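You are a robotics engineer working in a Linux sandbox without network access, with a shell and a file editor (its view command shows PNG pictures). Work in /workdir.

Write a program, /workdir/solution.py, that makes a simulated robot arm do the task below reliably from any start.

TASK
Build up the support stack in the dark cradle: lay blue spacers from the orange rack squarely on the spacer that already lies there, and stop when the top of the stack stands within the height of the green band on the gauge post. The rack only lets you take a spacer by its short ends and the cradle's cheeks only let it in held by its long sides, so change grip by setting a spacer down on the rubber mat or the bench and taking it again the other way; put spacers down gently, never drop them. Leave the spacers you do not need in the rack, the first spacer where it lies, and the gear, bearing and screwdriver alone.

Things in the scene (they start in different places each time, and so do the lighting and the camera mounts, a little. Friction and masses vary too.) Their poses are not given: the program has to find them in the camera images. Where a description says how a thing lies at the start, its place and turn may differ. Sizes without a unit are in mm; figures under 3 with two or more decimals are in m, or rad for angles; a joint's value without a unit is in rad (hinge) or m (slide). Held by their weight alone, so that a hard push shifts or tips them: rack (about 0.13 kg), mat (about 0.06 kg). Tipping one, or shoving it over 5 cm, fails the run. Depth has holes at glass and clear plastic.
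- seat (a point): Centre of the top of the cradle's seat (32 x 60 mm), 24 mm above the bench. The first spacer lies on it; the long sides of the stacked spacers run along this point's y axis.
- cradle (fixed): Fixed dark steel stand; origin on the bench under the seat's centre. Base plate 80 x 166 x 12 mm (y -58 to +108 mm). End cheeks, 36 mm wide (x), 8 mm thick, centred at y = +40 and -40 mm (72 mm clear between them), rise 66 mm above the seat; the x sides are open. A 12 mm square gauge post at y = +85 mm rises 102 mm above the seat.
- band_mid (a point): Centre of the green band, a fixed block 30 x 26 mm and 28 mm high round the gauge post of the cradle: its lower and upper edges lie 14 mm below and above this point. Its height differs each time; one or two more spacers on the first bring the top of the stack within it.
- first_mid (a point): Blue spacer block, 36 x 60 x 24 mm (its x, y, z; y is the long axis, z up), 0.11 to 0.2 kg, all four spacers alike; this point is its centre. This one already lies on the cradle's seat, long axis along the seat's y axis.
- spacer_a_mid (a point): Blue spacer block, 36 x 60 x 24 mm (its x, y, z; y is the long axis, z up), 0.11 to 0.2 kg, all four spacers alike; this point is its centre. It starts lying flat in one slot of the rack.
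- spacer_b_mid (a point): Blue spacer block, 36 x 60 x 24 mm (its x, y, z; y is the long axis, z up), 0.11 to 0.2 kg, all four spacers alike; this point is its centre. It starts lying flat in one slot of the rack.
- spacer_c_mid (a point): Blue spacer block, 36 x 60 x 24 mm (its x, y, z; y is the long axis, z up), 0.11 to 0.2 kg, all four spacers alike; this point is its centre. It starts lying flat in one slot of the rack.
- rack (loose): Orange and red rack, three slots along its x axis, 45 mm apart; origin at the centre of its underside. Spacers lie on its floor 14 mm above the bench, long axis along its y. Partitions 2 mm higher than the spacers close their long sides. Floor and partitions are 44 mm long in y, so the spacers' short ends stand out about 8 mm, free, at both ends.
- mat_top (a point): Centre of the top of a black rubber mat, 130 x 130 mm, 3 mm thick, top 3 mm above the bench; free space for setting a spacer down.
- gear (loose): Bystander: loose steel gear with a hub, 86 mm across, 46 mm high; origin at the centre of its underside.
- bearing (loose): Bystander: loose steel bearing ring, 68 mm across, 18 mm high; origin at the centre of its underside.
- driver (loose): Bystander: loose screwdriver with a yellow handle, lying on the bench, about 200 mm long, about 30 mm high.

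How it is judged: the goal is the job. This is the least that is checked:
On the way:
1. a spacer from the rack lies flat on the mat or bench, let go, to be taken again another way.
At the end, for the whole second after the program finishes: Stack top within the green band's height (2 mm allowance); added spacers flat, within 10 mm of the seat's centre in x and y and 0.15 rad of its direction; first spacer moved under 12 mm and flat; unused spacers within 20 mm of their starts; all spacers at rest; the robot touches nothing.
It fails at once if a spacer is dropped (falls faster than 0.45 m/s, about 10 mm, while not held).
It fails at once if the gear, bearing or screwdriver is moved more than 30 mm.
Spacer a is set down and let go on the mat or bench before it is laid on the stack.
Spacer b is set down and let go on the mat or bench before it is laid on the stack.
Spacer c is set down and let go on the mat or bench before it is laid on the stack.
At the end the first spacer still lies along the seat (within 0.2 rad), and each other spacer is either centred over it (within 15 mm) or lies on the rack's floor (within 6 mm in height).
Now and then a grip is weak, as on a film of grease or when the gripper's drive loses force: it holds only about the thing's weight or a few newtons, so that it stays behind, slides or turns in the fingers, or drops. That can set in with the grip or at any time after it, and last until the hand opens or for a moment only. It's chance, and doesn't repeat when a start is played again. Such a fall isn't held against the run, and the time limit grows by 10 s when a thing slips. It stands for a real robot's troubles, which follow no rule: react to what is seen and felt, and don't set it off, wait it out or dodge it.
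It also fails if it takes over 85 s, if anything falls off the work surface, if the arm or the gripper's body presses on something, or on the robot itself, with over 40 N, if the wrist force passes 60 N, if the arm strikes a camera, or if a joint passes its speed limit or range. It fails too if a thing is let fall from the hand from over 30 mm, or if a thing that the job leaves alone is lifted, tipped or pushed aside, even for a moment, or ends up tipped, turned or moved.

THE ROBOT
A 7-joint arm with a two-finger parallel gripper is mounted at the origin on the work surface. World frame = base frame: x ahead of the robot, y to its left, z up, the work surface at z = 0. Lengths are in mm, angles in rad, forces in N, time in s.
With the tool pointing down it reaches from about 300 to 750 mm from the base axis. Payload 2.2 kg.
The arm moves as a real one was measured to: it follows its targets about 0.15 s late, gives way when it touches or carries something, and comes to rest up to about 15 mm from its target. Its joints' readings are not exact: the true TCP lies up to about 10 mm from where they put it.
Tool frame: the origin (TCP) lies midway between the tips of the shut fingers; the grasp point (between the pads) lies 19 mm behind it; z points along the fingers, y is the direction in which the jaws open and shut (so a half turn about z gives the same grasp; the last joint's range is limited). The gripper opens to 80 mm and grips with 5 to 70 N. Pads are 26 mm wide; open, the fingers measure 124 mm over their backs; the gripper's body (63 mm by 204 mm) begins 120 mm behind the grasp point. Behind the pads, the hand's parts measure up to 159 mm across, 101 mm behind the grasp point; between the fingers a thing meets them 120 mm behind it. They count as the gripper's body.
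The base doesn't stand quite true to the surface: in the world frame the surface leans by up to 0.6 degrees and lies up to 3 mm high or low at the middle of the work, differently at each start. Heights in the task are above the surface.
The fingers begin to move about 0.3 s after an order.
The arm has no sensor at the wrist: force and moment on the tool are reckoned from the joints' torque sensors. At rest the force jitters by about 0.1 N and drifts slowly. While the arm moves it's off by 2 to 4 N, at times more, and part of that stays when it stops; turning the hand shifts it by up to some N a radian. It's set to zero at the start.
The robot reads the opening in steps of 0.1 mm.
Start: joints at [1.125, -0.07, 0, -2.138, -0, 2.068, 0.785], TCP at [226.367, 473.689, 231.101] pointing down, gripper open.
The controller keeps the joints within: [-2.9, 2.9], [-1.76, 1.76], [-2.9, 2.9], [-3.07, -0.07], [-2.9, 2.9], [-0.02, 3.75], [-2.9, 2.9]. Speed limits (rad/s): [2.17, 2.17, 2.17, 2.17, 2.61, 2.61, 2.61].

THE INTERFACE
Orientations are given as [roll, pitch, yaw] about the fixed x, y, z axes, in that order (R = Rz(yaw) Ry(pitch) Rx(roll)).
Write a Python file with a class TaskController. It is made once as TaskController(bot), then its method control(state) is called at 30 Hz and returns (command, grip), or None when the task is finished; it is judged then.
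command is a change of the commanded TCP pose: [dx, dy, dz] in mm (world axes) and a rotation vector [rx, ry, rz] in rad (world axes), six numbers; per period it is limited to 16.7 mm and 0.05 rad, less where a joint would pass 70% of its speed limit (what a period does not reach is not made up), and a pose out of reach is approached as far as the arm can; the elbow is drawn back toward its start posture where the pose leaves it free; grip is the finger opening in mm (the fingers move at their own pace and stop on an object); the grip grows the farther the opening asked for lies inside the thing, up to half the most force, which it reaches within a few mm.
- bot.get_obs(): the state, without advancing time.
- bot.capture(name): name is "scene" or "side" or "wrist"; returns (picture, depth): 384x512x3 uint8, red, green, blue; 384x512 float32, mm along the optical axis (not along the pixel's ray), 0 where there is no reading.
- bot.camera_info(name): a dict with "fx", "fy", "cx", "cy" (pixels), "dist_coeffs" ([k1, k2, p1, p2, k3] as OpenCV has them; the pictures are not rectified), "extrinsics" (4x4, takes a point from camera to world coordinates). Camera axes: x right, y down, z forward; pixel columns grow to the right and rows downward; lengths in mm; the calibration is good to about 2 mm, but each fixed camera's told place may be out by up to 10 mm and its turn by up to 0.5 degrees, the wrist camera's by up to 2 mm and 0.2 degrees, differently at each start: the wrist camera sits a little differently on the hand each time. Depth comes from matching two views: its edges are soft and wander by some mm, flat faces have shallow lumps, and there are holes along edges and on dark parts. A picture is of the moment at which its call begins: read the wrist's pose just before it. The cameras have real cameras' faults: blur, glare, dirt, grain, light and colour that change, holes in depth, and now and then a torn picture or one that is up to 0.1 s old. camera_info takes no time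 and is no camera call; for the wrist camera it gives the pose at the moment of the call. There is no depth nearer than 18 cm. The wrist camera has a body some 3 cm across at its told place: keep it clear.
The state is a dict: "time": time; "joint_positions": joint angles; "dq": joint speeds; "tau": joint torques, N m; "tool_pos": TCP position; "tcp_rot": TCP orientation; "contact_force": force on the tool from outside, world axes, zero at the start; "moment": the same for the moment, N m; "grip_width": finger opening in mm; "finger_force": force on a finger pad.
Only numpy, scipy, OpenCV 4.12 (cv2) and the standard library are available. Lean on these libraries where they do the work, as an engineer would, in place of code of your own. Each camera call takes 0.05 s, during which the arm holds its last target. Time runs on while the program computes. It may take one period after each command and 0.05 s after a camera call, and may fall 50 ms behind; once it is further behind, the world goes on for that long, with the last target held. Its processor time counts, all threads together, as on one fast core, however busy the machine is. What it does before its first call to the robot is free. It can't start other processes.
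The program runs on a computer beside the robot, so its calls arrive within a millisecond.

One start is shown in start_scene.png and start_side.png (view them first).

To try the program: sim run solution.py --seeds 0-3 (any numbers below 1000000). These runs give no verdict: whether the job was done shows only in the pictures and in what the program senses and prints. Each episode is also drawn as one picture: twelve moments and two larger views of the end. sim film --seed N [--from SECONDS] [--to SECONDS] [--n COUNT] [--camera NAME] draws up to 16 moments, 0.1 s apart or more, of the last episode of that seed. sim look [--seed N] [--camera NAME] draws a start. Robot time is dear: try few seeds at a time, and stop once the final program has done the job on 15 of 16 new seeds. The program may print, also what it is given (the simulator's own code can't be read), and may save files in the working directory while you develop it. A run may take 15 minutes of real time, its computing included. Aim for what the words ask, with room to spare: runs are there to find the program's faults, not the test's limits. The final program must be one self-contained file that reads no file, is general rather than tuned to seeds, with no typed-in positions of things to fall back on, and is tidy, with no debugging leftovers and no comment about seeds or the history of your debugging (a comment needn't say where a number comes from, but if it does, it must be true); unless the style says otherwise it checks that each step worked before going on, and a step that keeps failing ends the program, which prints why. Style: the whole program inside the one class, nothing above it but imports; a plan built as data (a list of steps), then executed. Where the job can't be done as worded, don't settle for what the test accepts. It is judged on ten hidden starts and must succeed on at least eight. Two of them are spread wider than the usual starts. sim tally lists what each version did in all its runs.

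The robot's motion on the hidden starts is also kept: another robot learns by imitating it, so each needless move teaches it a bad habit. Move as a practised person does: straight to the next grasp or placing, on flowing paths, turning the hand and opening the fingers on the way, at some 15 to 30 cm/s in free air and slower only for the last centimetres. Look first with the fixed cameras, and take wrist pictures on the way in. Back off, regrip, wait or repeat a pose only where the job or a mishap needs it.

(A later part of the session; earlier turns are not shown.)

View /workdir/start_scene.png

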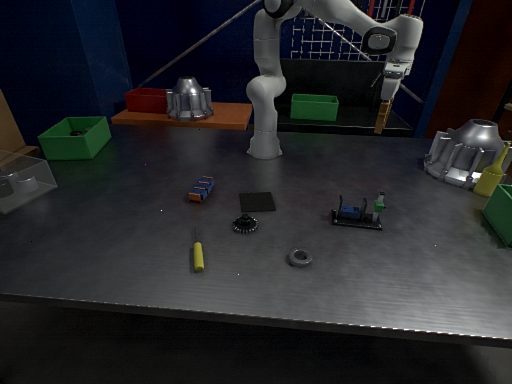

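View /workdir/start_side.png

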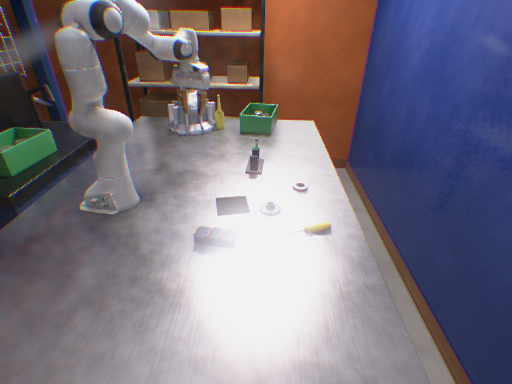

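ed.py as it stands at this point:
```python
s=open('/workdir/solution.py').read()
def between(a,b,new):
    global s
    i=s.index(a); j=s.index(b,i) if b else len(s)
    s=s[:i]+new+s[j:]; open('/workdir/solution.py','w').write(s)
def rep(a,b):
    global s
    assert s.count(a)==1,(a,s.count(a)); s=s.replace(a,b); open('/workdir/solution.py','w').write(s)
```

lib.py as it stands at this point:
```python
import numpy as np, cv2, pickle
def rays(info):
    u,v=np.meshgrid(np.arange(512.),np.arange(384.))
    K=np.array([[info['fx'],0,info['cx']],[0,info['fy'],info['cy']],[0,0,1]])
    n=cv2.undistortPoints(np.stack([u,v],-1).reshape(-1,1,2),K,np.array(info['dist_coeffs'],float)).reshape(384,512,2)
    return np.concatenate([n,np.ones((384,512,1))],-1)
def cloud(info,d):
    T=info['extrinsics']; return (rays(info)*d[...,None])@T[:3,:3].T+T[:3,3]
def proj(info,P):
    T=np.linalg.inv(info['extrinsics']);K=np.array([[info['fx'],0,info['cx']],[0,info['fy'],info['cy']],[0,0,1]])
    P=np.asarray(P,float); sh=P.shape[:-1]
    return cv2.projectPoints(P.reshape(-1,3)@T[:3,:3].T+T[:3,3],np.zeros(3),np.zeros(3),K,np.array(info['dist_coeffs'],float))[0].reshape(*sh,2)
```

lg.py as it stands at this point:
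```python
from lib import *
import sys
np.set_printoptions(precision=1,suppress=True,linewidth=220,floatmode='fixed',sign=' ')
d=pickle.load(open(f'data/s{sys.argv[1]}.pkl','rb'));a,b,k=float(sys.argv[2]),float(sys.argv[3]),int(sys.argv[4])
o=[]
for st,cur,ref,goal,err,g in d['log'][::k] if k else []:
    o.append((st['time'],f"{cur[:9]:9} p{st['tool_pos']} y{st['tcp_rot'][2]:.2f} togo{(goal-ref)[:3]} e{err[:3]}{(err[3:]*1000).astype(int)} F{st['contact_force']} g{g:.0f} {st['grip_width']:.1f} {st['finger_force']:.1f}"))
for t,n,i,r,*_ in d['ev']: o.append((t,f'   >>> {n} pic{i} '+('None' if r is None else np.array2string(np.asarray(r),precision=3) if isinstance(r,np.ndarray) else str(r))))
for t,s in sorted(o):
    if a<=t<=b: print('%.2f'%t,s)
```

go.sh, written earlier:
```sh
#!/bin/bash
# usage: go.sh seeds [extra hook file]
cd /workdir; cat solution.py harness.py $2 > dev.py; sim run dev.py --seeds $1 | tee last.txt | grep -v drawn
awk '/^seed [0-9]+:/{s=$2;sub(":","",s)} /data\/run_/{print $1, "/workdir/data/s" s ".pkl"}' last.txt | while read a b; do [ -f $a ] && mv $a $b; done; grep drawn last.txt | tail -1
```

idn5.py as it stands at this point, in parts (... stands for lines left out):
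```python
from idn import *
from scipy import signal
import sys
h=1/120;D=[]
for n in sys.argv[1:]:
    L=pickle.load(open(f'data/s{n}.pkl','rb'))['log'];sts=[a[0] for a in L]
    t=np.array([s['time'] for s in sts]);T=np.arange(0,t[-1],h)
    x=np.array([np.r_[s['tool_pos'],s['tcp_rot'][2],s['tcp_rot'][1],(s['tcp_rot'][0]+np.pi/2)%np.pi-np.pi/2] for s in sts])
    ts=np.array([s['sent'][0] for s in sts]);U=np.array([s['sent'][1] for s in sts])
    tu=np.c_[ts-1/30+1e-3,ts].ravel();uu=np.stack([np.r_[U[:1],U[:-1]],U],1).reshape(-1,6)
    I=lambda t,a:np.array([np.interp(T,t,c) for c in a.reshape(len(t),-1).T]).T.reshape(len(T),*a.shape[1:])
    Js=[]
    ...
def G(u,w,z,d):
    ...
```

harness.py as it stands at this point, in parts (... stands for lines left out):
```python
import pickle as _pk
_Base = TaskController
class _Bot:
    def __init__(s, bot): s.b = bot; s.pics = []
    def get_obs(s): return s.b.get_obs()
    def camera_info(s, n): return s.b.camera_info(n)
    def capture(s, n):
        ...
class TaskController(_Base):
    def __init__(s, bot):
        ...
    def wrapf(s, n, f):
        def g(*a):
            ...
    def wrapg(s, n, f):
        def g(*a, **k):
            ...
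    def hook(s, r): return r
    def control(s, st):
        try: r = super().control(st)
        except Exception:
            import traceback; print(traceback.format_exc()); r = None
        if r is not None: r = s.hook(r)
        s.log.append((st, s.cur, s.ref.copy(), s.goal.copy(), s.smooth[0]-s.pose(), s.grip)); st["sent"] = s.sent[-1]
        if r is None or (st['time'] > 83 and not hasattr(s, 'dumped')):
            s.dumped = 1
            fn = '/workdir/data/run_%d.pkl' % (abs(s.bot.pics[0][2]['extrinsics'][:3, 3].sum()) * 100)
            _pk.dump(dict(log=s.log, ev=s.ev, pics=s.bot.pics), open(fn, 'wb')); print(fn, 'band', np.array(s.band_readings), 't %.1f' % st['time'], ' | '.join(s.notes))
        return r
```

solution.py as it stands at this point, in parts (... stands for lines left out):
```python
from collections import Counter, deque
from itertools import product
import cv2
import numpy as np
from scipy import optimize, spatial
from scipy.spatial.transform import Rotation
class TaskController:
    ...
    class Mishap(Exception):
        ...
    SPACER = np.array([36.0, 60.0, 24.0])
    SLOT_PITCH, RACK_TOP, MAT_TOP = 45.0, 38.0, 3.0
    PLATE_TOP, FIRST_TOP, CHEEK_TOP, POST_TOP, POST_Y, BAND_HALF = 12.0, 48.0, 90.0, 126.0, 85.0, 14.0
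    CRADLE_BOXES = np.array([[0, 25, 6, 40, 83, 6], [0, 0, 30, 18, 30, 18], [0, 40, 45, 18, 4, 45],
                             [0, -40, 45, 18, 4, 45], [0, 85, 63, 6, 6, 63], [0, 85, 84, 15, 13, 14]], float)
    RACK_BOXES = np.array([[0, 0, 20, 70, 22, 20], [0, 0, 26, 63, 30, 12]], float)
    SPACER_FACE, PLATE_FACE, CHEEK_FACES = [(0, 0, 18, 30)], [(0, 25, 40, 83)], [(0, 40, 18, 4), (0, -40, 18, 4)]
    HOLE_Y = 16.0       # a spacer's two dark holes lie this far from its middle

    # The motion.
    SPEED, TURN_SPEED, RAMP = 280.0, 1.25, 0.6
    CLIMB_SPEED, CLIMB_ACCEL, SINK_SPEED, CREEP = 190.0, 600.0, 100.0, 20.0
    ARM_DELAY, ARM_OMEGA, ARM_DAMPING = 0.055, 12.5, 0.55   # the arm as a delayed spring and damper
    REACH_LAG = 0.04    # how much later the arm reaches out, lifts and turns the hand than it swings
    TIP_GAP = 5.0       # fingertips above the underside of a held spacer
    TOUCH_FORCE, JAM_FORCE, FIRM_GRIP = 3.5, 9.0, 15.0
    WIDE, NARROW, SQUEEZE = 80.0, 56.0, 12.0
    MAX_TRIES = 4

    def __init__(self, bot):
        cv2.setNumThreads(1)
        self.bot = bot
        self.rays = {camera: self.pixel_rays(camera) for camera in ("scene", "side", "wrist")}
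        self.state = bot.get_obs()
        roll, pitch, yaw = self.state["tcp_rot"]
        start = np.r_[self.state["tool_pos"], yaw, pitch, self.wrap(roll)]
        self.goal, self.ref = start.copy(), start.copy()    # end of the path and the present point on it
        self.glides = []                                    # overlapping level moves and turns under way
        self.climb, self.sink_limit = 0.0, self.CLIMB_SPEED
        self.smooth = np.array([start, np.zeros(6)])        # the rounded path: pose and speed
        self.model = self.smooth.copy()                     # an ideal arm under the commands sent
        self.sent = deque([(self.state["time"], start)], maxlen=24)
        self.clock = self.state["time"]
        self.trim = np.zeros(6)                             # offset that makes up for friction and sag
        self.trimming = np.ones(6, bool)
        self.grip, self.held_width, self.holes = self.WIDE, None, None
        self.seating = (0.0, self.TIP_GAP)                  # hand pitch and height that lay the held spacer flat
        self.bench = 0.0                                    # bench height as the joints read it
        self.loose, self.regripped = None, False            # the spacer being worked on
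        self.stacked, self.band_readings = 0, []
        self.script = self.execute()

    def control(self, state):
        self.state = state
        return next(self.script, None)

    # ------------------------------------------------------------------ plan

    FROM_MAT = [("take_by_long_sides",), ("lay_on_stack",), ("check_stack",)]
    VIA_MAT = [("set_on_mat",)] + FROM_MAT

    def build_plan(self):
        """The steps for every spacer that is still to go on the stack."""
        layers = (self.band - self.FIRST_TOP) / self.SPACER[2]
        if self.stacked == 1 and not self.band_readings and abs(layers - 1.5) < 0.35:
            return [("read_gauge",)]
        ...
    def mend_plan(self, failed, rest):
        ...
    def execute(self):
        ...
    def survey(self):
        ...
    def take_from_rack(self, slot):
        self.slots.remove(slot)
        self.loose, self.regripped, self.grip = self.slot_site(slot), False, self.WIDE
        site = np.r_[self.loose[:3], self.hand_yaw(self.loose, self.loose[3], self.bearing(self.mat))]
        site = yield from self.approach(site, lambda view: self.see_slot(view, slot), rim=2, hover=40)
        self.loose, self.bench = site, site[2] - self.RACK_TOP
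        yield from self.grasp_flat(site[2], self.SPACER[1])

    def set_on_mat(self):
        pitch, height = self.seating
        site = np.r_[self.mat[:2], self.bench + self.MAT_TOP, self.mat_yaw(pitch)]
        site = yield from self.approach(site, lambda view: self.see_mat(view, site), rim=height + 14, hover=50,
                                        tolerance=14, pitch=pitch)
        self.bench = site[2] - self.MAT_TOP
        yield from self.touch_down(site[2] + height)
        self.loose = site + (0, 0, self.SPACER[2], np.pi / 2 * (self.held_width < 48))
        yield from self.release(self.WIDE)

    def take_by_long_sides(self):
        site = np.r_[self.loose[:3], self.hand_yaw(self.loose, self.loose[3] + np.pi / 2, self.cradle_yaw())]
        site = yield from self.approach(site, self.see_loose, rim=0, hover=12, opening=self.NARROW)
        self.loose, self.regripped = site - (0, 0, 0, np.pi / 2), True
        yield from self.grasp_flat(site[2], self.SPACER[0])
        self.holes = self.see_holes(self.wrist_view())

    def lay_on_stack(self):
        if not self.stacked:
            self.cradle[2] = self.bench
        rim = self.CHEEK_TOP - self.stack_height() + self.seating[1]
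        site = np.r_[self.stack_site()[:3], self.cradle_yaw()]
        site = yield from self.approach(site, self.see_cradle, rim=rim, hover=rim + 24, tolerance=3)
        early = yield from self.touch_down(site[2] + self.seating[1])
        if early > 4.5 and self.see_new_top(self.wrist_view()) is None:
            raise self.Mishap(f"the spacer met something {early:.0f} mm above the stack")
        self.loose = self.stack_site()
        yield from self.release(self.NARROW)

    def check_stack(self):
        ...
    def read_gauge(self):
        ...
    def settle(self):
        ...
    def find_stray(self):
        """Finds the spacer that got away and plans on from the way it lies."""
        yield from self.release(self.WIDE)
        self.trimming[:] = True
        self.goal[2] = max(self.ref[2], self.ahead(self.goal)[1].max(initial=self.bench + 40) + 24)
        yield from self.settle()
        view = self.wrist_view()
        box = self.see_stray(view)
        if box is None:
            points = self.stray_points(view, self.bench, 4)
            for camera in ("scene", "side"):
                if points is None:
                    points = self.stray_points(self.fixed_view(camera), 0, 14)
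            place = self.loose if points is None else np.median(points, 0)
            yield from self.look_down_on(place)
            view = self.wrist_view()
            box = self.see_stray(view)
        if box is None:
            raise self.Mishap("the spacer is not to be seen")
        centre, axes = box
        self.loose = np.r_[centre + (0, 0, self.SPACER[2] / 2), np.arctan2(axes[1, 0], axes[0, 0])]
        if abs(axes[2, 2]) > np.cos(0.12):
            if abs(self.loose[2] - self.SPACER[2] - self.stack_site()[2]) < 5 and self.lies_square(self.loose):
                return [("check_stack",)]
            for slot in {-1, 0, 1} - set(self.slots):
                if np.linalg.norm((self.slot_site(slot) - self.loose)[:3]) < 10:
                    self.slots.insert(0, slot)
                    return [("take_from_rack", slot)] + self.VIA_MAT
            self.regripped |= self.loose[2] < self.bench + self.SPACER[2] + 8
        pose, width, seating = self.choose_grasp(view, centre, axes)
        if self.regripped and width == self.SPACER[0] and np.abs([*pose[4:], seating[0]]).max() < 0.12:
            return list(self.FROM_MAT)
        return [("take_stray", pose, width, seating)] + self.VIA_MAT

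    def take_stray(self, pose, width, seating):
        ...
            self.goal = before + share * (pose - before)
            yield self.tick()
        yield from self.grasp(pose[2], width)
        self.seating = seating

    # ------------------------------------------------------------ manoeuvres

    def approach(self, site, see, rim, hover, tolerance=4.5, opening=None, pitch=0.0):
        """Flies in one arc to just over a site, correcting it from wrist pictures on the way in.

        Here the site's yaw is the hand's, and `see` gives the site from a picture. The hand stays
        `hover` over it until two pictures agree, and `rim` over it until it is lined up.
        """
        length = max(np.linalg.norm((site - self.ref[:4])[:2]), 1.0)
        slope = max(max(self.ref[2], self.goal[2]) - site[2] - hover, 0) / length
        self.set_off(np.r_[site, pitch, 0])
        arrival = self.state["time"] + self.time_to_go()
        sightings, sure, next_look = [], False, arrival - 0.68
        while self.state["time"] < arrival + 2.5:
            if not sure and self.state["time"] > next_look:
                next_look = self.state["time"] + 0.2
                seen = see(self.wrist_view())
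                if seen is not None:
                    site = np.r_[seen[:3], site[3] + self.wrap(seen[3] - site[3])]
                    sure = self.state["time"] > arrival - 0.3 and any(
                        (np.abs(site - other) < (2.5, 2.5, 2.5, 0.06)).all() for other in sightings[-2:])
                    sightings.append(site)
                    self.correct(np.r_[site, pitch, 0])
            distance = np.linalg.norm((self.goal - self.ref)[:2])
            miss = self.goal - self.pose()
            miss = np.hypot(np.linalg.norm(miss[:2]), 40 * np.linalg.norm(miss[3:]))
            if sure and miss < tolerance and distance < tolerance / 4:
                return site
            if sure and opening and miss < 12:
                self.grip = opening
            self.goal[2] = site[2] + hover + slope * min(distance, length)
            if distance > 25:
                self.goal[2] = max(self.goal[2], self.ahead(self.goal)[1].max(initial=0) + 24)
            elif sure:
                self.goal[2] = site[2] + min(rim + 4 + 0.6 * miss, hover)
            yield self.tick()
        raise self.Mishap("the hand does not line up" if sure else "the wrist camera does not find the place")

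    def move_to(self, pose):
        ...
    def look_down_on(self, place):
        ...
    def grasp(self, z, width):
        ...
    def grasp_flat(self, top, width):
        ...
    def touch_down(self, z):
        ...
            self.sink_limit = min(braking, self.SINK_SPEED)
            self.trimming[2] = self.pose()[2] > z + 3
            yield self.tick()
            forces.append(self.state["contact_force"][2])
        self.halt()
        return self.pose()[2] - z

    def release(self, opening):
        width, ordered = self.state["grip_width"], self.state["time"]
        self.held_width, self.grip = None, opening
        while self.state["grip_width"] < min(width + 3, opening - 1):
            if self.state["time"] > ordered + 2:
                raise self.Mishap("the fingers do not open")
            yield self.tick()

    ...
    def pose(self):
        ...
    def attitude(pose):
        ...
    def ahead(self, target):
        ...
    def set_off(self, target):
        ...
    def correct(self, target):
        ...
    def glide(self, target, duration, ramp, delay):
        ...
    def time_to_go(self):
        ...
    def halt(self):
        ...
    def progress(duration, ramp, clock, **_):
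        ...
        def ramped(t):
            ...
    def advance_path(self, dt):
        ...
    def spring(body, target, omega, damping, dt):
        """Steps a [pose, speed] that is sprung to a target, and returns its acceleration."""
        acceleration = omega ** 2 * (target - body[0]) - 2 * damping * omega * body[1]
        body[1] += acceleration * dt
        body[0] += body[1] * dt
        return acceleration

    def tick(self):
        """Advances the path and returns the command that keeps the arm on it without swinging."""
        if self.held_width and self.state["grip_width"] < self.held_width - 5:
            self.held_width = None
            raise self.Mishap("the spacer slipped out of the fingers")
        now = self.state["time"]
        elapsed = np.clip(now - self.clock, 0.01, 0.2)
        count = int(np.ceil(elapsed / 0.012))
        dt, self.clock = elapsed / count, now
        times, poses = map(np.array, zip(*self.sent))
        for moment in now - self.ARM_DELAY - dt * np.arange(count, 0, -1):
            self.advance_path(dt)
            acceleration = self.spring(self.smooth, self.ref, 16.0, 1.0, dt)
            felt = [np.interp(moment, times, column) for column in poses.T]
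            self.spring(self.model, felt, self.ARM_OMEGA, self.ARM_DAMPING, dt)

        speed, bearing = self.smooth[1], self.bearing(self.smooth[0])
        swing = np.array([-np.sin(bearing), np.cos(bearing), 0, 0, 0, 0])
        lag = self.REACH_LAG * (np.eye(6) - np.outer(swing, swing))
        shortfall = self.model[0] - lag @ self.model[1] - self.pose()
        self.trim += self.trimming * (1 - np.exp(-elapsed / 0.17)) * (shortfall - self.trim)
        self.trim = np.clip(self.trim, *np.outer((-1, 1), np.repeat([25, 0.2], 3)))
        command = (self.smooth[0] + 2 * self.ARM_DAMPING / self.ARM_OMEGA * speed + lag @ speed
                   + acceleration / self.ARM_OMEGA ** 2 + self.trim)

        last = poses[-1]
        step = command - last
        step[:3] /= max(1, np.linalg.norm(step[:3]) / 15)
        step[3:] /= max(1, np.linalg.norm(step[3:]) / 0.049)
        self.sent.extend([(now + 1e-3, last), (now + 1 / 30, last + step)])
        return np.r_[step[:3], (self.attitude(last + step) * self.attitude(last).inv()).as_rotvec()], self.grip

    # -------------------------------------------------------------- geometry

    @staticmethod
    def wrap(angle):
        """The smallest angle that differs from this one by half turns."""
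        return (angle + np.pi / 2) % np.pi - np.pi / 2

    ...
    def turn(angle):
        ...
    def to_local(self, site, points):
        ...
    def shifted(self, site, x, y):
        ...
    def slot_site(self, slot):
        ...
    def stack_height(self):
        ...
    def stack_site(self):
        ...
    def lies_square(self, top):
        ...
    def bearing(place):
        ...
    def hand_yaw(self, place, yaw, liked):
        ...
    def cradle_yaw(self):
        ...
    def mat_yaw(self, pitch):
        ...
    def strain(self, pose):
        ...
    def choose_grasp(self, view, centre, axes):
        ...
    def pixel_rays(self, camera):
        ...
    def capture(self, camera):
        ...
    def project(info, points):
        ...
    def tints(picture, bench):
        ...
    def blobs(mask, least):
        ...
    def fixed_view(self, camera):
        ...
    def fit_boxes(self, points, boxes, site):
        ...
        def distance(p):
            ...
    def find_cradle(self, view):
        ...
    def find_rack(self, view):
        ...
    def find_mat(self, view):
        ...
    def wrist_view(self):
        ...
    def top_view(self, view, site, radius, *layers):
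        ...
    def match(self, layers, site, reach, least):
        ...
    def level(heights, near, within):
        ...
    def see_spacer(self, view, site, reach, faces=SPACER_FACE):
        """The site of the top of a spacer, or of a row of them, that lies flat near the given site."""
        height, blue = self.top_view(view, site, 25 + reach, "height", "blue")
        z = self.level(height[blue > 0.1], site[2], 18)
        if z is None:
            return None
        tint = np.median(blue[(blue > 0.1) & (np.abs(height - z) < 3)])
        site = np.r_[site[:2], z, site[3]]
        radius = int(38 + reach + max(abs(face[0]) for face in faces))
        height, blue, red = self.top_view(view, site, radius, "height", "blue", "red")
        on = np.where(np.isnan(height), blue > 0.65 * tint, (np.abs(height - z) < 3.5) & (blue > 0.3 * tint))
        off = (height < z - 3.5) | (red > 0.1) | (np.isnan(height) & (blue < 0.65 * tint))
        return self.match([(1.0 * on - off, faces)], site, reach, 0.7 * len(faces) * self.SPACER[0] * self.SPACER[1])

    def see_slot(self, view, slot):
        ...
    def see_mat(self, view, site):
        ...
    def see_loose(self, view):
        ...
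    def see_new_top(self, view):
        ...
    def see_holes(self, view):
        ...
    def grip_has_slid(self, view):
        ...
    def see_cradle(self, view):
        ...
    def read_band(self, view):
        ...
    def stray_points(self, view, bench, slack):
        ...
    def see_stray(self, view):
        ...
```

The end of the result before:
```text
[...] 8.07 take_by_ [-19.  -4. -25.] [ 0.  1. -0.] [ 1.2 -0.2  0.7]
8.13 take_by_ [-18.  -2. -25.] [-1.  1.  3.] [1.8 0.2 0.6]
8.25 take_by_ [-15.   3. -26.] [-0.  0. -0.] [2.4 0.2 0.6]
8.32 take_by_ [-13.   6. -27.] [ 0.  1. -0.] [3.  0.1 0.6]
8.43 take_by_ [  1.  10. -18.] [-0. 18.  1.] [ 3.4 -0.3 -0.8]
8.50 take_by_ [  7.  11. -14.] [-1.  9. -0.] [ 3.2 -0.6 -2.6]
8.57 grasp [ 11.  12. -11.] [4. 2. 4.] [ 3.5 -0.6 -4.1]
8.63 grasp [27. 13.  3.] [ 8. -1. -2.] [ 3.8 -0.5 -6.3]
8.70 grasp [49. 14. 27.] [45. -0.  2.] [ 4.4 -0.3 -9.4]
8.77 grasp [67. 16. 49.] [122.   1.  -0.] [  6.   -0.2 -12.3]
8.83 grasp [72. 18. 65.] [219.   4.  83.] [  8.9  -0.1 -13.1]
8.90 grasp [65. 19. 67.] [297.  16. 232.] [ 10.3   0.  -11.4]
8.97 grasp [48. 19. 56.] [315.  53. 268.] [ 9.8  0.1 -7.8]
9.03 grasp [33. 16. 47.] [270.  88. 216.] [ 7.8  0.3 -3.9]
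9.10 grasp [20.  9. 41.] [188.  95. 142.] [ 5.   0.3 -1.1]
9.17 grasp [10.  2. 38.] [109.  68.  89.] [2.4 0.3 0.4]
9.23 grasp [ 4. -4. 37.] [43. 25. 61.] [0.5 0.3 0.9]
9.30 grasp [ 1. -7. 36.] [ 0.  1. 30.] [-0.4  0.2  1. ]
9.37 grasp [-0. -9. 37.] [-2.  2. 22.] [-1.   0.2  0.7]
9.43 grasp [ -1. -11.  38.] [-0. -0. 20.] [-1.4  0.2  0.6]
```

```bash
cd /workdir; python3 - <<'E'
s=open('idn6.py').read()
s=s[:s.index('def fit')]+'''
g=(12.5,.55,.055)
hp=lambda d:d-G(signal.lfilter([1-a],[1,-a],d,axis=0),*g)
def fit(play,terms):
    X=[];Y=[]
    for u,x,J,dqd,T in D:
        F=[dahl(dqd,play),dqd/h,np.gradient(dqd,axis=0)/h/h]
        X.append(hp(G(np.stack([J[:,:,i]*F[k][:,None,j]/1000 for k,i,j in terms],2),*g))*W[:,None]);Y.append(hp(G(u,*g)-x)*W)
    n=len(terms);R=np.diag([(4,.5,4)[k] for k,_,_ in terms])
    sol=lambda X,Y:np.linalg.lstsq(np.r_[np.concatenate(X).reshape(-1,n),R],np.r_[np.concatenate(Y).ravel(),np.zeros(n)],rcond=None)[0]
    r=np.concatenate([Y[i]-X[i]@sol(X[:i]+X[i+1:],Y[:i]+Y[i+1:]) for i in range(len(X))]);c=sol(X,Y)
    print(play,'cv',r.std(0).round(2),abs(r).max(0)[:3].round(1),' '.join('%s%d%d=%.1f'%('fva'[k],i,j,v) for (k,i,j),v in zip(terms,c)))
dg=[(0,i,i) for i in (1,3,4,5,6)]+[(1,i,i) for i in range(7)]+[(2,1,1)]
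off=lambda k:[(k,i,j) for i in (1,3,5) for j in (1,3,5) if i!=j]
for play in (.012,.02):
    for t in (dg,dg+off(0),dg+off(0)+off(1),dg+[(0,5,1),(0,5,3)],dg+[(0,5,1),(0,5,3),(1,5,1),(1,5,3),(2,5,1)]): fit(play,t)
'''
open('idn7.py','w').write(s)
E
python3 idn7.py 0 2
```

```text
0.012 cv [2.03 1.49 2.19 0.9  0.62 0.67] [6.8 5.6 7. ] f11=2.8 f33=1.0 f44=4.6 f55=13.3 f66=3.5 v00=-29.6 v11=42.1 v22=11.6 v33=37.5 v44=26.8 v55=77.5 v66=40.7 a11=4.1
0.012 cv [1.62 1.37 1.98 0.89 0.69 0.76] [5.4 5.1 6.1] f11=8.8 f33=3.2 f44=4.9 f55=6.0 f66=3.5 v00=-26.8 v11=29.6 v22=12.6 v33=23.7 v44=27.8 v55=48.1 v66=40.7 a11=3.8 f13=3.6 f15=2.9 f31=4.2 f35=5.3 f51=4.8 f53=1.4
0.012 cv [1.63 1.37 1.85 0.89 0.7  0.81] [5.3 5.1 5.9] f11=7.1 f33=2.7 f44=5.1 f55=7.6 f66=3.5 v00=-24.8 v11=29.7 v22=11.8 v33=19.5 v44=30.7 v55=16.7 v66=40.7 a11=3.7 f13=2.7 f15=4.1 f31=2.7 f35=5.2 f51=4.5 f53=0.6 v13=18.8 v15=11.7 v31=21.9 v35=2.5 v51=6.0 v53=-9.7
0.012 cv [1.76 1.42 1.99 0.89 0.71 0.7 ] [6.  5.2 6.3] f11=6.1 f33=-0.3 f44=4.8 f55=11.1 f66=3.5 v00=-28.8 v11=31.4 v22=13.6 v33=24.9 v44=25.8 v55=53.6 v66=40.7 a11=3.9 f51=9.6 f53=3.3
0.012 cv [1.72 1.41 1.91 0.89 0.76 0.82] [5.9 5.3 6.4] f11=5.9 f33=0.3 f44=4.9 f55=11.4 f66=3.5 v00=-27.3 v11=31.6 v22=13.4 v33=13.3 v44=27.1 v55=30.1 v66=40.7 a11=4.4 f51=8.2 f53=1.7 v51=30.4 v53=-0.4 a51=1.3
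0.02 cv [1.86 1.47 2.21 0.9  0.59 0.63] [5.9 5.7 7.1] f11=2.7 f33=1.8 f44=4.1 f55=14.6 f66=3.1 v00=-28.7 v11=43.0 v22=11.7 v33=36.0 v44=30.0 v55=75.9 v66=40.7 a11=4.0
0.02 cv [1.42 1.35 2.05 0.89 0.68 0.73] [4.6 5.1 6.4] f11=8.1 f33=3.7 f44=4.6 f55=6.5 f66=3.1 v00=-26.2 v11=32.2 v22=12.9 v33=24.3 v44=30.4 v55=51.1 v66=40.7 a11=3.6 f13=3.7 f15=3.1 f31=3.8 f35=5.9 f51=4.6 f53=2.4
0.02 cv [1.41 1.35 1.96 0.89 0.69 0.77] [4.  5.2 6.2] f11=6.5 f33=3.0 f44=4.7 f55=7.9 f66=3.2 v00=-23.9 v11=32.2 v22=11.8 v33=19.6 v44=33.6 v55=17.2 v66=40.7 a11=3.6 f13=2.6 f15=4.1 f31=2.3 f35=5.8 f51=4.3 f53=1.5 v13=18.6 v15=13.8 v31=23.1 v35=3.9 v51=5.2 v53=-11.1
0.02 cv [1.59 1.41 2.05 0.9  0.7  0.66] [5.1 5.1 6.2] f11=5.6 f33=0.3 f44=4.5 f55=12.2 f66=3.2 v00=-28.2 v11=34.0 v22=13.7 v33=25.1 v44=28.6 v55=56.1 v66=40.7 a11=3.7 f51=9.1 f53=3.8
0.02 cv [1.51 1.4  1.98 0.9  0.73 0.77] [4.7 5.  6.3] f11=5.6 f33=0.8 f44=4.6 f55=12.3 f66=3.2 v00=-26.6 v11=33.8 v22=13.4 v33=13.6 v44=30.5 v55=31.1 v66=40.7 a11=4.7 f51=8.5 f53=2.2 v51=30.2 v53=-2.6 a51=2.5
```

```bash
cd /workdir; grep -c REACH_LAG solution.py; python3 - <<'EOF'
from ed import *
between('    REACH_LAG =','    TIP_GAP','''    LINKS = [(0, 333, 0), (0, 0, -1), (0, 316, 1), (82.5, 0, 1),  # length, offset, twist in quarter turns
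             (-82.5, 384, -1), (0, 0, 1), (88, 0, 1)]
    # How far each joint trails that model: by its speed, by its acceleration, and by the joints' friction.
    JOINT_LAG = np.array([-27, 31, 13, 24, 29, 50, 41]) / 1000
    JOINT_INERTIA = np.array([0, 3.7, 0, 0, 0, 0, 0]) / 1000
    JOINT_FRICTION = np.diag([0, 0, 0, 0, 5, 0, 4]) / 1000
    JOINT_FRICTION[1::2, 1::2] = np.array([[8.4, 3.7, 3.0], [4.0, 3.5, 5.6], [4.7, 2.0, 6.3]]) / 1000
''')
rep('''        self.sent = deque([(self.state["time"], start)], maxlen=24)
''','''        self.commanded = start.copy()
        self.sent = deque([(self.state["time"], start)], maxlen=24)
        self.rub = np.zeros(7)                              # which way each joint last moved, -1 to 1
''')
rep('offset that makes up for friction and sag','offset that makes up for what the model lacks')
between('        speed, bearing = self.smooth','    # -------------------------------------------------------------- geometry','''        self.trim += self.trimming * (1 - np.exp(-elapsed / 0.17)) * (self.model[0] - self.pose() - self.trim)
        self.trim = np.clip(self.trim, *np.outer((-1, 1), np.repeat([25, 0.2], 3)))
        trail = self.trail(self.smooth[1], acceleration, elapsed)
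        lead = 2 * self.ARM_DAMPING / self.ARM_OMEGA * self.smooth[1] + acceleration / self.ARM_OMEGA ** 2

        step = self.smooth[0] + lead + trail + self.trim - self.commanded
        step[:3] /= max(1, np.linalg.norm(step[:3]) / 15)
        step[3:] /= max(1, np.linalg.norm(step[3:]) / 0.049)
        turn = self.attitude(self.commanded + step) * self.attitude(self.commanded).inv()
        self.commanded += step
        self.sent.extend([(now + 1e-3, poses[-1]), (now + 1 / 30, self.commanded - trail)])
        return np.r_[step[:3], turn.as_rotvec()], self.grip

''')
rep('''    def tick(self):''','''    def trail(self, speed, acceleration, dt):
        """How far the joints' friction and uneven lag will hold the hand back from its path."""
        frame, origin, columns = np.eye(3), np.zeros(3), []
        c, s = np.cos(self.ref[3]), np.sin(self.ref[3])
        angle_rates = np.array([[0, 0, 1], [-s, c, 0], [c, s, 0]])
        for (length, offset, twist), angle in zip(self.LINKS, self.state["joint_positions"]):
            origin = origin + length * frame[:, 0]
            frame = frame @ Rotation.from_euler("XZ", [twist * np.pi / 2, angle]).as_matrix()
            origin = origin + offset * frame[:, 2]
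            columns.append(np.r_[np.cross(frame[:, 2], self.state["tool_pos"] - origin), angle_rates @ frame[:, 2]])
        jacobian = np.array(columns).T
        rates, gains = np.array([speed, acceleration]) @ np.linalg.pinv(jacobian).T
        self.rub += (np.sign(rates) - self.rub) * (1 - np.exp(-np.abs(rates) * dt / 0.016))
        behind = self.JOINT_LAG * rates + self.JOINT_INERTIA * gains + self.JOINT_FRICTION @ self.rub
        return jacobian @ np.clip(behind, -0.08, 0.08)

    def tick(self):''')
rep('''        off = (height < z - 3.5) | (red > 0.1) | (np.isnan(height) & (blue < 0.65 * tint))
''','''        fingers = cv2.dilate(((red > 0.1) & ~(height < z + 4)).astype(np.uint8), np.ones((5, 5), np.uint8)) > 0
        off = (height < z - 3.5) | (~fingers & np.where(np.isnan(height), blue < 0.65 * tint, red > 0.1))
''')
rep('def approach(self, site, see, rim,','def approach(self, site, see, pictures, rim,')
rep('arrival - 0.68','arrival - 0.04 - 0.215 * pictures')
rep('sure = self.state["time"] > arrival - 0.3 and any(','sure = pictures == 1 or self.state["time"] > arrival - 0.3 and any(')
rep('see_slot(view, slot), rim','see_slot(view, slot), 2, rim')
rep('see_mat(view, site), rim','see_mat(view, site), 1, rim')
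rep('self.see_loose, rim','self.see_loose, 2, rim');rep('self.see_cradle, rim','self.see_cradle, 3, rim')
rep('yield from self.release(self.NARROW)','yield from self.release(self.WIDE)')
import ed
ed.s=ed.s.replace('self.release(self.WIDE)','self.release()')
rep('''    def release(self, opening):''','''    def release(self):''')
rep('None, opening\n','None, self.WIDE\n');rep('opening - 1)','self.WIDE - 1)')
EOF
sed -i 's/st\["sent"\] = s.sent\[-1\]/st["sent"] = (s.sent[-1][0], s.commanded.copy())/' harness.py
cat > stats.py <<'E'
from lib import *
import sys,itertools
np.set_printoptions(precision=1,suppress=True,linewidth=200)
for n in sys.argv[1:]:
    d=pickle.load(open(f'data/s{n}.pkl','rb'));L=d['log'];P=np.array([a[0]['tool_pos'] for a in L]);t=np.array([a[0]['time'] for a in L]);o=[];i=0;prev=''
    for k,g in itertools.groupby(a[1] for a in L):
        j=i+len(list(g));G=L[j-1][3];R=np.array([[np.cos(G[3]),-np.sin(G[3])],[np.sin(G[3]),np.cos(G[3])]])
        if k=='grasp' or k=='touch_down' and prev=='lay_on_stack': o.append('%s%s'%(k[0],abs((P[i:j,:2]-G[:2])@R).max(0)))
        if k=='set_on_mat':
            m=np.arange(i,j);m=m[:np.argmax(P[m,2]>P[i,2]+26)+1];G=L[i-1][3];o.append('lift%.1f'%abs((P[m,:2]-P[i,:2])@(np.cos(G[3]),np.sin(G[3]))).max())
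        i=j;prev=k
    ff=[(round(a[0]['time'],1),round(a[0]['finger_force'])) for a in L if a[1] in('set_on_mat','lay_on_stack','touch_down') and a[0]['finger_force']<30]
    print(n,*o,'pics',len(d['pics']),'weak',ff[:1],len(ff))
E
./go.sh 3,5,6,7; python3 stats.py 0 1 2 4 3 5 6 7
```

```text
2
seed 3: ran (33.21 s, 0.21 s of it while the program computed)
  peaks (forces smoothed over 0.04 s; joint_speed as a share of its limit): {'wrist_N': 8.05, 'joint_speed': 0.49}
  printed:
    5.3 s, set_on_mat: the spacer slipped out of the fingers
    Done: 2 added, stack top at 96 mm, band from 72 to 100 mm.
    /workdir/data/run_199984.pkl band [86.08 86.11] t 31.9 td -0.6 | td -0.1 | top [ 0.3 -1. ] z0.0 a0.008 | td -0.1 | td 0.2 | top [1.8 0.8] z0.4 a0.004
seed 5: ran (15.69 s, 0.21 s of it while the program computed)
  peaks (forces smoothed over 0.04 s; joint_speed as a share of its limit): {'wrist_N': 6.82, 'joint_speed': 0.47}
  printed:
    Done: 1 added, stack top at 72 mm, band from 62 to 90 mm.
    /workdir/data/run_201766.pkl band [75.83] t 14.4 td 0.3 | td -0.0 | top [ 2.2 -1. ] z0.0 a0.018
seed 6: ran (23.27 s, 0.23 s of it while the program computed)
  peaks (forces smoothed over 0.04 s; joint_speed as a share of its limit): {'wrist_N': 7.02, 'joint_speed': 0.5}
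  printed:
    21.2 s, set_on_mat: nothing was felt under the spacer
    21.6 s, set_on_mat: nothing was felt under the spacer
    21.9 s, set_on_mat: nothing was felt under the spacer
    22.0 s, set_on_mat: nothing was felt under the spacer
    Giving up: set_on_mat has failed 4 times.
    /workdir/data/run_202932.pkl band [98.81] t 21.9 td 0.0 | td -0.9 | top [1.3 1.5] z-1.0 a0.004
seed 7: ran (16.61 s, 0.23 s of it while the program computed)
  peaks (forces smoothed over 0.04 s; joint_speed as a share of its limit): {'wrist_N': 6.37, 'joint_speed': 0.48}
  printed:
    Done: 1 added, stack top at 72 mm, band from 64 to 92 mm.
    /workdir/data/run_194502.pkl band [77.82] t 15.3 td 1.0 | td -0.2 | top [ 0.3 -0.9] z0.0 a0.025
4 run
seed 7 drawn, picture: /workdir/pics/film_20_7.png
0 g[4.1 1.6] lift6.2 g[ 2.9 10.2] t[1.3 1.8] pics 17 weak [] 0
1 g[3.  3.9] lift4.9 g[ 4.4 11. ] t[2.  2.8] g[2.  4.2] lift7.7 g[ 4.6 10.5] t[1.9 2.5] pics 32 weak [] 0
2 g[2.4 4.2] lift6.4 g[ 2.2 10.1] t[1.4 3.8] pics 18 weak [] 0
4 g[4.  4.3] lift4.7 g[ 2.  11.2] t[1.8 1.9] g[4.5 6.9] lift2.3 g[ 2.2 11.6] t[1.6 1.2] pics 33 weak [] 0
3 g[5.  2.6] lift0.0 g[5.9 2.7] lift2.0 g[2.2 3.7] t[1.3 2.6] g[4.  1.3] lift2.4 g[2.2 3.4] t[1.5 2.6] pics 26 weak [(5.0, 19)] 8
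5 g[3.3 2.8] lift1.7 g[2.  3.5] t[2.3 2.6] pics 13 weak [] 0
6 g[3.6 3.6] lift4.0 g[1.6 4.8] t[2.6 2.9] g[3.9 4.8] lift1.7 lift0.0 lift0.0 lift0.0 pics 20 weak [(18.1, 29)] 112
7 g[3.1 3.4] lift1.0 g[3.8 6.2] t[1.6 2. ] pics 13 weak [] 0
```

```bash
cd /workdir; python3 lg.py 3 4.5 9.5 3 | cut -c1-60,95-; python3 lg.py 6 17.6 22 3; sim film --seed 6 --from 17.8 --to 21.4 --n 12 --camera wrist; cp $(ls -t pics/part* | head -1) pics/p.png
```

View /workdir/pics/p.png

```text
4.56 grasp     p[ 447.9 -257.8   22.0] y-0.48 togo[ 0.0  0.0 F[-1.7 -2.5 -0.3] g48 80.0 0.0
4.66 grasp     p[ 448.2 -257.2   21.5] y-0.48 togo[ 0.0  0.0 F[-1.6 -2.0 -0.2] g48 73.8 0.0
4.76 grasp     p[ 448.9 -256.4   21.2] y-0.48 togo[ 0.0  0.0 F[-1.9 -1.8 -0.7] g48 64.3 0.0
4.86 set_on_ma p[ 449.3 -256.2   21.0] y-0.48 togo[ 107.6  1  -1 -11] F[-2.8 -1.0  2.9] g48 57.8 35.0
4.96 set_on_ma p[ 449.3 -256.2   21.0] y-0.48 togo[ 107.6  1  -1 -11] F[-2.5 -1.1  1.5] g48 57.8 35.0
5.06 set_on_ma p[ 449.4 -256.6   21.5] y-0.47 togo[ 107.6  1 0 -9] F[-1.2 -1.2 -1.9] g48 59.2 6.3
5.16 set_on_ma p[ 451.5 -258.7   26.6] y-0.46 togo[ 107.5  1   7  -4] F[-0.7 -1.1 -3.9] g48 59.3 3.7
5.26 set_on_ma p[ 452.9 -259.9   39.0] y-0.46 togo[ 106.2  1  14  -2] F[-0.0 -1.5 -3.2] g48 54.4 0.0
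5.36 release   p[ 450.5 -257.5   54.4] y-0.46 togo[ 0.0  0.0-4] F[-0.0 -2.7 -1.6] g80 48.8 0.0
5.46 release   p[ 447.0 -253.2   65.8] y-0.46 togo[ 0.0  0.0-7] F[ 0.9 -2.2 -0.0] g80 48.1 0.0
5.56 release   p[ 444.0 -250.7   69.3] y-0.47 togo[ 0.0  0.0 F[ 0.9 -2.0 -0.4] g80 48.0 0.0
5.66 release   p[ 441.2 -249.0   66.7] y-0.47 togo[ 0.0  0.0 F[ 0.4 -1.9 -2.2] g80 51.4 0.0
5.76 release   p[ 440.6 -248.4   65.1] y-0.47 togo[ 0.0  0.0 F[ 1.4 -2.0 -1.0] g80 60.5 0.0
5.86 release   p[ 442.2 -249.5   66.2] y-0.47 togo[ 0.0  0.0 F[ 0.2 -2.1 -2.0] g80 70.3 0.0
5.96 release   p[ 445.8 -252.1   69.2] y-0.47 togo[ 0.0  0.0 F[ 0.8 -2.4 -2.0] g80 78.4 0.0
6.04    >>> see_stray pic5 (array([ 448.0, -257.4,   28.5]),
       [-0.4, -0.9,  0.0],
       [ 0.0,  0.0,  1.0]]))
6.09    >>> see_slot pic6 [ 447.942 -257.503   40.742    2.6
6.16 take_from p[ 446.8 -253.5   69.1] y-0.47 togo[-0.5 -1.0 F[ 0.0 -0.7 -1.3] g80 80.0 0.0
6.26 grasp     p[ 449.0 -255.3   70.9] y-0.47 togo[ -0.0   0 2] F[-0.2 -0.7 -1.2] g80 80.0 0.0
6.31    >>> see_slot pic7 [ 447.879 -257.441   40.801    2.6
6.41 grasp     p[ 453.1 -260.2   75.7] y-0.47 togo[  0.0   0 3] F[ 0.5 -1.4 -0.5] g80 80.0 0.0
6.51 grasp     p[ 451.5 -260.0   74.6] y-0.48 togo[  0.0   0 2] F[ 0.2 -1.4  0.2] g80 80.0 0.0
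6.61 grasp     p[ 449.2 -259.2   69.9] y-0.48 togo[  0.0   0 2] F[ 0.7 -0.9  0.9] g80 80.0 0.0
6.71 grasp     p[ 447.1 -258.3   61.9] y-0.48 togo[  0.0   0 4] F[-0.2 -1.3  0.3] g80 80.0 0.0
6.81 grasp     p[ 447.6 -259.2   52.2] y-0.48 togo[ 0.0  0.0 F[-1.1 -1.7 -0.7] g80 80.0 0.0
6.91 grasp     p[ 448.4 -260.3   41.4] y-0.48 togo[ 0.0  0.0 F[-0.6 -1.5 -0.9] g80 80.0 0.0
7.01 grasp     p[ 448.8 -260.9   30.9] y-0.48 togo[ 0.0  0.0 F[-0.9 -2.6 -1.1] g80 80.0 0.0
7.11 grasp     p[ 449.4 -260.9   24.0] y-0.48 togo[ 0.0  0.0 F[-0.8 -3.5 -1.5] g48 80.0 0.0
7.21 grasp     p[ 450.0 -260.6   22.4] y-0.48 togo[ 0.0  0.0 F[ 0.0 -2.5 -0.4] g48 80.0 0.0
7.31 grasp     p[ 450.1 -260.2   22.3] y-0.49 togo[ 0.0  0.0 F[-0.3 -3.1 -1.2] g48 80.0 0.0
7.41 grasp     p[ 449.6 -259.6   21.6] y-0.49 togo[ 0.0  0.0 F[-0.4 -2.8 -1.1] g48 76.6 0.0
7.51 grasp     p[ 448.9 -258.7   20.5] y-0.49 togo[ 0.0  0.0 F[-0.4 -3.1 -1.7] g48 67.5 0.0
7.61 grasp     p[ 448.8 -258.1   19.9] y-0.49 togo[ 0.0  0.0 F[-1.1 -3.4  1.4] g48 57.8 26.8
7.71 set_on_ma p[ 448.8 -258.1   19.9] y-0.49 togo[ 107.1  1-2  0] F[-0.2 -3.3 -0.8] g48 57.2 34.9
7.81 set_on_ma p[ 448.9 -258.1   20.1] y-0.49 togo[ 107.1  1-2 -1] F[-0.1 -3.3 -3.1] g48 57.2 34.9
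7.91 set_on_ma p[ 449.8 -257.8   22.1] y-0.49 togo[ 107.1  1 1 -2] F[-0.0 -3.2 -4.8] g48 57.2 34.9
8.01 set_on_ma p[ 451.3 -257.7   29.7] y-0.49 togo[ 106.8  111 -5] F[-0.8 -1.8 -5.3] g48 57.2 34.9
8.11 set_on_ma p[ 451.0 -255.8   44.4] y-0.49 togo[ 104.7  1  13 -10] F[-0.6 -3.2 -3.4] g48 57.2 34.9
8.21 set_on_ma p[ 448.9 -252.2   60.0] y-0.49 togo[  99.6  1   8 -15] F[-0.6 -3.4 -3.4] g48 57.2 34.9
8.31 set_on_ma p[ 447.9 -246.1   69.5] y-0.47 togo[  91.1  1   5 -16] F[-0.7 -3.7 -1.6] g48 57.2 34.9
8.41 set_on_ma p[ 450.9 -236.6   71.1] y-0.45 togo[  79.7  1   3 -14] F[-0.2 -4.7 -3.3] g48 57.2 34.9
8.51 set_on_ma p[ 457.7 -221.4   69.8] y-0.43 togo[ 66.6 1220 -11] F[-1.2 -3.5 -4.3] g48 57.2 34.9
8.61 set_on_ma p[ 467.6 -200.4   68.8] y-0.41 togo[53.3 98.2 F[-0.5 -2.6 -3.7] g48 57.2 34.9
8.71 set_on_ma p[ 480.7 -177.1   67.0] y-0.38 togo[39.9 73.6 F[-1.3 -1.5 -1.8] g48 57.2 34.9
8.81 set_on_ma p[ 496.0 -155.3   62.3] y-0.34 togo[26.9 49.5 F[-0.7 -2.2 -3.0] g48 57.2 34.9
8.91 set_on_ma p[ 514.3 -135.0   58.0] y-0.31 togo[15.6 28.7 F[-1.2 -2.3 -3.0] g48 57.2 34.9
9.01 set_on_ma p[ 531.7 -114.2   54.9] y-0.27 togo[ 7.2 13.33   1] F[ 1.2 -2.7 -3.0] g48 57.2 34.9
9.11 set_on_ma p[543.9 -93.8  52.1] y-0.24 togo[ 1.0  1.8 -8 0] F[ 0.8 -1.7 -3.5] g48 57.2 34.9
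9.16    >>> see_mat pic8 [555.000 -60.000   7.996  -0.191]
9.26 touch_dow p[553.2 -72.5  50.5] y-0.20 togo[  0.0   0.1  F[-0.4 -2.0 -2.3] g48 57.2 34.9
9.36 touch_dow p[554.0 -66.5  48.7] y-0.19 togo[  0.0   0.0  F[-0.8 -1.4 -2.6] g48 57.2 34.9
9.46 touch_dow p[552.2 -63.5  43.2] y-0.18 togo[  0.0   0.0  F[-0.7 -1.7 -2.7] g48 57.2 34.9
17.63 grasp     p[ 534.1  366.9   30.9] y-0.26 togo[ 0.0  0.0 -0.0] e[-3.6 -0.6 -0.6][-6  6  9] F[ 0.6 -2.1 -0.0] g48 78.9 0.0
17.73 grasp     p[ 533.0  366.5   29.2] y-0.26 togo[ 0.0  0.0 -0.0] e[-2.6 -0.2  1.1][-3  5  8] F[ 0.7 -2.8 -0.2] g48 70.8 0.0
17.83 grasp     p[ 532.3  366.6   28.0] y-0.27 togo[ 0.0  0.0 -0.0] e[-1.9 -0.3  2.3][ 0  3  6] F[ 0.9 -3.9  0.3] g48 61.0 0.4
17.93 set_on_ma p[ 532.3  366.6   27.9] y-0.27 togo[ -65.4 -276.3   44.0] e[-1.9 -0.3  2.6][ 1  2  4] F[ 1.3 -2.8 -0.7] g48 57.8 35.0
18.03 set_on_ma p[ 532.1  366.7   28.2] y-0.27 togo[ -65.4 -276.3   36.7] e[-1.7 -0.4  4.9][ 2  1  2] F[ 1.0 -3.0 -1.9] g48 57.3 35.3
18.13 set_on_ma p[ 532.6  367.6   31.3] y-0.27 togo[ -65.4 -276.3   23.4] e[-2.1 -1.3  8.9][ 1  2 -1] F[ 0.4 -3.2 -2.6] g48 57.6 27.5
18.23 set_on_ma p[ 534.7  369.8   41.4] y-0.27 togo[ -65.2 -275.5   10.6] e[-4.3 -3.6 10.2][  1   9 -12] F[ 1.0 -2.3 -1.8] g48 57.6 27.4
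18.33 set_on_ma p[ 533.9  369.2   57.4] y-0.27 togo[ -64.1 -270.8    2.7] e[-3.8 -4.5  5.3][  1  12 -14] F[ 0.8 -3.5 -0.7] g48 57.6 27.4
18.43 set_on_ma p[ 529.4  364.8   71.9] y-0.26 togo[ -61.5 -259.9    0.1] e[-0.5 -5.1 -1.5][ 4  8 -6] F[ 1.2 -2.4 -0.8] g48 57.6 27.4
18.53 set_on_ma p[ 524.6  357.2   79.0] y-0.26 togo[ -57.3 -242.1    0.0] e[ 1.8 -8.2 -5.0][ 7  4  0] F[ 1.2 -1.8  1.0] g48 57.6 27.4
18.63 set_on_ma p[ 519.6  344.8   78.4] y-0.24 togo[ -51.7 -218.4    0.0] e[  2.7 -12.7  -3.2][ 9 -1 10] F[-0.3 -1.4 -0.9] g48 57.6 27.4
18.73 set_on_ma p[ 515.7  328.2   76.3] y-0.22 togo[ -45.4 -191.6   -0.3] e[  1.4 -18.3  -0.6][ 11 -10  18] F[ 0.9 -2.1 -1.5] g48 57.6 27.4
18.83 set_on_ma p[ 514.9  308.2   75.5] y-0.20 togo[ -38.9 -164.4   -9.2] e[ -3.9 -23.7  -0.3][ 12 -12  14] F[ 0.9 -1.6 -1.5] g48 57.6 27.4
18.93 set_on_ma p[ 512.6  282.9   74.3] y-0.17 togo[ -32.5 -137.1   -2.8] e[ -7.9 -25.1  -1.8][ 14 -13   8] F[ 1.2 -1.1  0.9] g48 57.6 27.4
19.03 set_on_ma p[ 506.3  254.3   69.8] y-0.15 togo[ -26.0 -109.9   -0.1] e[ -7.9 -23.5  -1.8][ 17 -15   4] F[ 1.6 -1.9 -0.9] g48 57.6 27.4
19.13 set_on_ma p[ 497.8  225.9   63.5] y-0.12 togo[-19.6 -82.6  -0.0] e[ -5.9 -22.2   2.1][ 19 -14   1] F[ 1.6 -1.5 -2.2] g48 57.6 27.4
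19.23 set_on_ma p[ 490.6  198.9   61.7] y-0.10 togo[-13.2 -55.9  -0.0] e[ -5.1 -22.5   3.0][ 20 -11  -1] F[ 1.5 -1.9 -1.4] g48 57.6 27.4
19.33 set_on_ma p[ 484.0  172.3   63.7] y-0.07 togo[ -7.7 -32.6  -0.0] e[ -4.8 -21.9   0.8][21 -8 -3] F[ 0.9 -1.9 -0.7] g48 57.6 27.4
19.43 set_on_ma p[ 477.2  145.9   65.8] y-0.05 togo[ -3.6 -15.3  -0.0] e[ -3.3 -18.3  -1.5][19 -6 -4] F[ 1.8 -3.5  0.3] g48 57.6 27.4
19.53 set_on_ma p[ 470.5  122.6   66.2] y-0.03 togo[ -0.5  -2.2 -13.2] e[ 0.5 -9.5 -2.1][16 -4 -4] F[ 1.1 -2.7 -0.9] g48 57.6 27.4
19.58    >>> see_mat pic16 [ 465.000   90.000   14.049    0.012]
19.68 touch_dow p[ 464.0  101.3   65.1] y-0.01 togo[ -0.0  -0.1 -47.0] e[ 2.3 -5.8 -4.4][14 -2 -4] F[ 1.6 -2.8  0.3] g48 57.6 27.4
19.78 touch_dow p[ 462.1   96.2   61.6] y-0.00 togo[  0.0   0.0 -37.0] e[ 3.4 -4.3 -7.9][12  0 -4] F[ 1.5 -2.3  1.5] g48 57.6 27.4
19.88 touch_dow p[ 461.2   93.7   54.5] y-0.00 togo[  0.0   0.0 -27.2] e[ 3.9 -3.1 -9.9][11  5 -5] F[ 0.4 -1.9  1.1] g48 57.6 27.4
19.98 touch_dow p[ 462.8   92.6   44.9] y0.00 togo[  0.0   0.0 -19.7] e[ 2.3 -2.4 -9.3][10 10 -5] F[ 0.7 -1.5  0.6] g48 57.6 27.4
20.08 touch_dow p[ 464.2   91.4   33.8] y0.00 togo[  0.0   0.0 -15.6] e[ 0.8 -1.3 -5.4][ 8 12 -5] F[ 0.6 -1.2 -1.0] g48 57.6 27.4
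20.18 touch_dow p[ 464.6   90.4   24.9] y0.01 togo[  0.0   0.0 -13.6] e[ 0.4 -0.4 -1.0][ 6 10 -4] F[ 1.1 -1.5 -0.7] g48 57.6 27.4
20.28 touch_dow p[ 465.7   90.2   21.0] y0.01 togo[  0.0   0.0 -11.6] e[-0.7 -0.2  0.0][ 5  7 -3] F[ 0.5 -2.6 -0.2] g48 57.6 27.4
20.38 touch_dow p[ 467.1   90.4   20.1] y0.01 togo[ 0.0  0.0 -9.6] e[-2.1 -0.4 -1.4][ 3  6 -3] F[ 0.6 -2.5 -0.1] g48 57.6 27.4
20.48 touch_dow p[ 467.0   90.4   19.3] y0.01 togo[ 0.0  0.0 -7.6] e[-2.0 -0.4 -2.7][ 2  5 -2] F[-0.2 -2.5  0.2] g48 57.6 27.4
20.58 touch_dow p[ 466.0   90.2   17.7] y0.01 togo[ 0.0  0.0 -5.6] e[-1.0 -0.2 -3.2][ 2  2 -2] F[ 0.6 -3.4  0.7] g48 57.6 27.4
20.68 touch_dow p[ 465.0   90.0   15.8] y0.01 togo[ 0.0  0.0 -3.6] e[ 0.0  0.0 -3.3][ 1 -1 -1] F[ 0.7 -1.1  1.8] g48 57.6 27.4
20.78 touch_dow p[ 465.0   90.0   15.3] y0.01 togo[ 0.0  0.0 -1.6] e[-0.0  0.0 -4.7][ 1 -1 -1] F[ 0.3 -1.4  3.4] g48 57.7 27.4
20.88 touch_dow p[ 465.1   90.0   14.8] y0.01 togo[ 0.0  0.0 -0.1] e[-0.1  0.0 -6.2][ 1 -1 -1] F[ 0.4 -1.6  3.4] g48 57.7 27.4
20.98 touch_dow p[ 465.4   90.0   13.6] y0.01 togo[ 0.0  0.0 -0.0] e[-0.4 -0.0 -6.2][ 1  0 -1] F[ 0.1 -1.4  3.0] g48 57.7 27.4
21.08 touch_dow p[ 465.6   90.1   12.2] y0.01 togo[ 0.0  0.0 -0.0] e[-0.6 -0.1 -5.3][ 1  0 -1] F[ 0.2 -1.7  2.4] g48 57.8 27.4
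21.18 touch_dow p[ 465.7   90.1   11.6] y0.01 togo[ 0.0  0.0 -0.0] e[-0.7 -0.1 -4.9][ 1  0 -1] F[ 0.7 -1.9  2.6] g48 57.8 27.4
21.30    >>> see_mat pic17 [ 465.000   90.000   13.806    0.012]
21.33 touch_dow p[ 465.7   90.1   11.6] y0.01 togo[ 0.0  0.0 -0.1] e[-0.7 -0.1 -4.7][ 1  0 -1] F[ 0.8 -2.0  2.7] g48 57.8 27.4
21.43 touch_dow p[ 465.6   90.1   11.4] y0.01 togo[ 0.0  0.0 -0.0] e[-0.6 -0.1 -4.8][ 1  0 -1] F[ 1.0 -2.1  2.9] g48 57.8 27.4
21.53 touch_dow p[ 465.6   90.1   10.9] y0.01 togo[ 0.0  0.0 -0.0] e[-0.6 -0.1 -4.4][ 1  0 -1] F[ 0.6 -2.0  2.9] g48 58.0 27.4
21.65    >>> see_mat pic18 [ 465.000   90.000   13.752    0.012]
21.68 touch_dow p[ 465.6   90.1   10.6] y0.01 togo[ 0.0  0.0 -0.1] e[-0.6 -0.1 -3.9][ 1  0 -1] F[ 1.2 -1.9  2.6] g48 58.0 27.4
21.78 touch_dow p[ 465.5   90.1   10.5] y0.01 togo[ 0.0  0.0 -0.0] e[-0.5 -0.1 -4.0][ 1  0 -1] F[ 1.4 -2.0  2.9] g48 58.0 27.4
21.88 set_on_ma p[ 465.5   90.1   10.1] y0.01 togo[  0.0   0.0  56.9] e[-0.5 -0.1 -3.6][ 1  0 -1] F[ 1.4 -1.9  2.7] g48 58.0 27.4
21.97    >>> see_mat pic19 [ 465.000   90.000   13.790    0.012]
picture: /workdir/pics/part_1_6.png
```

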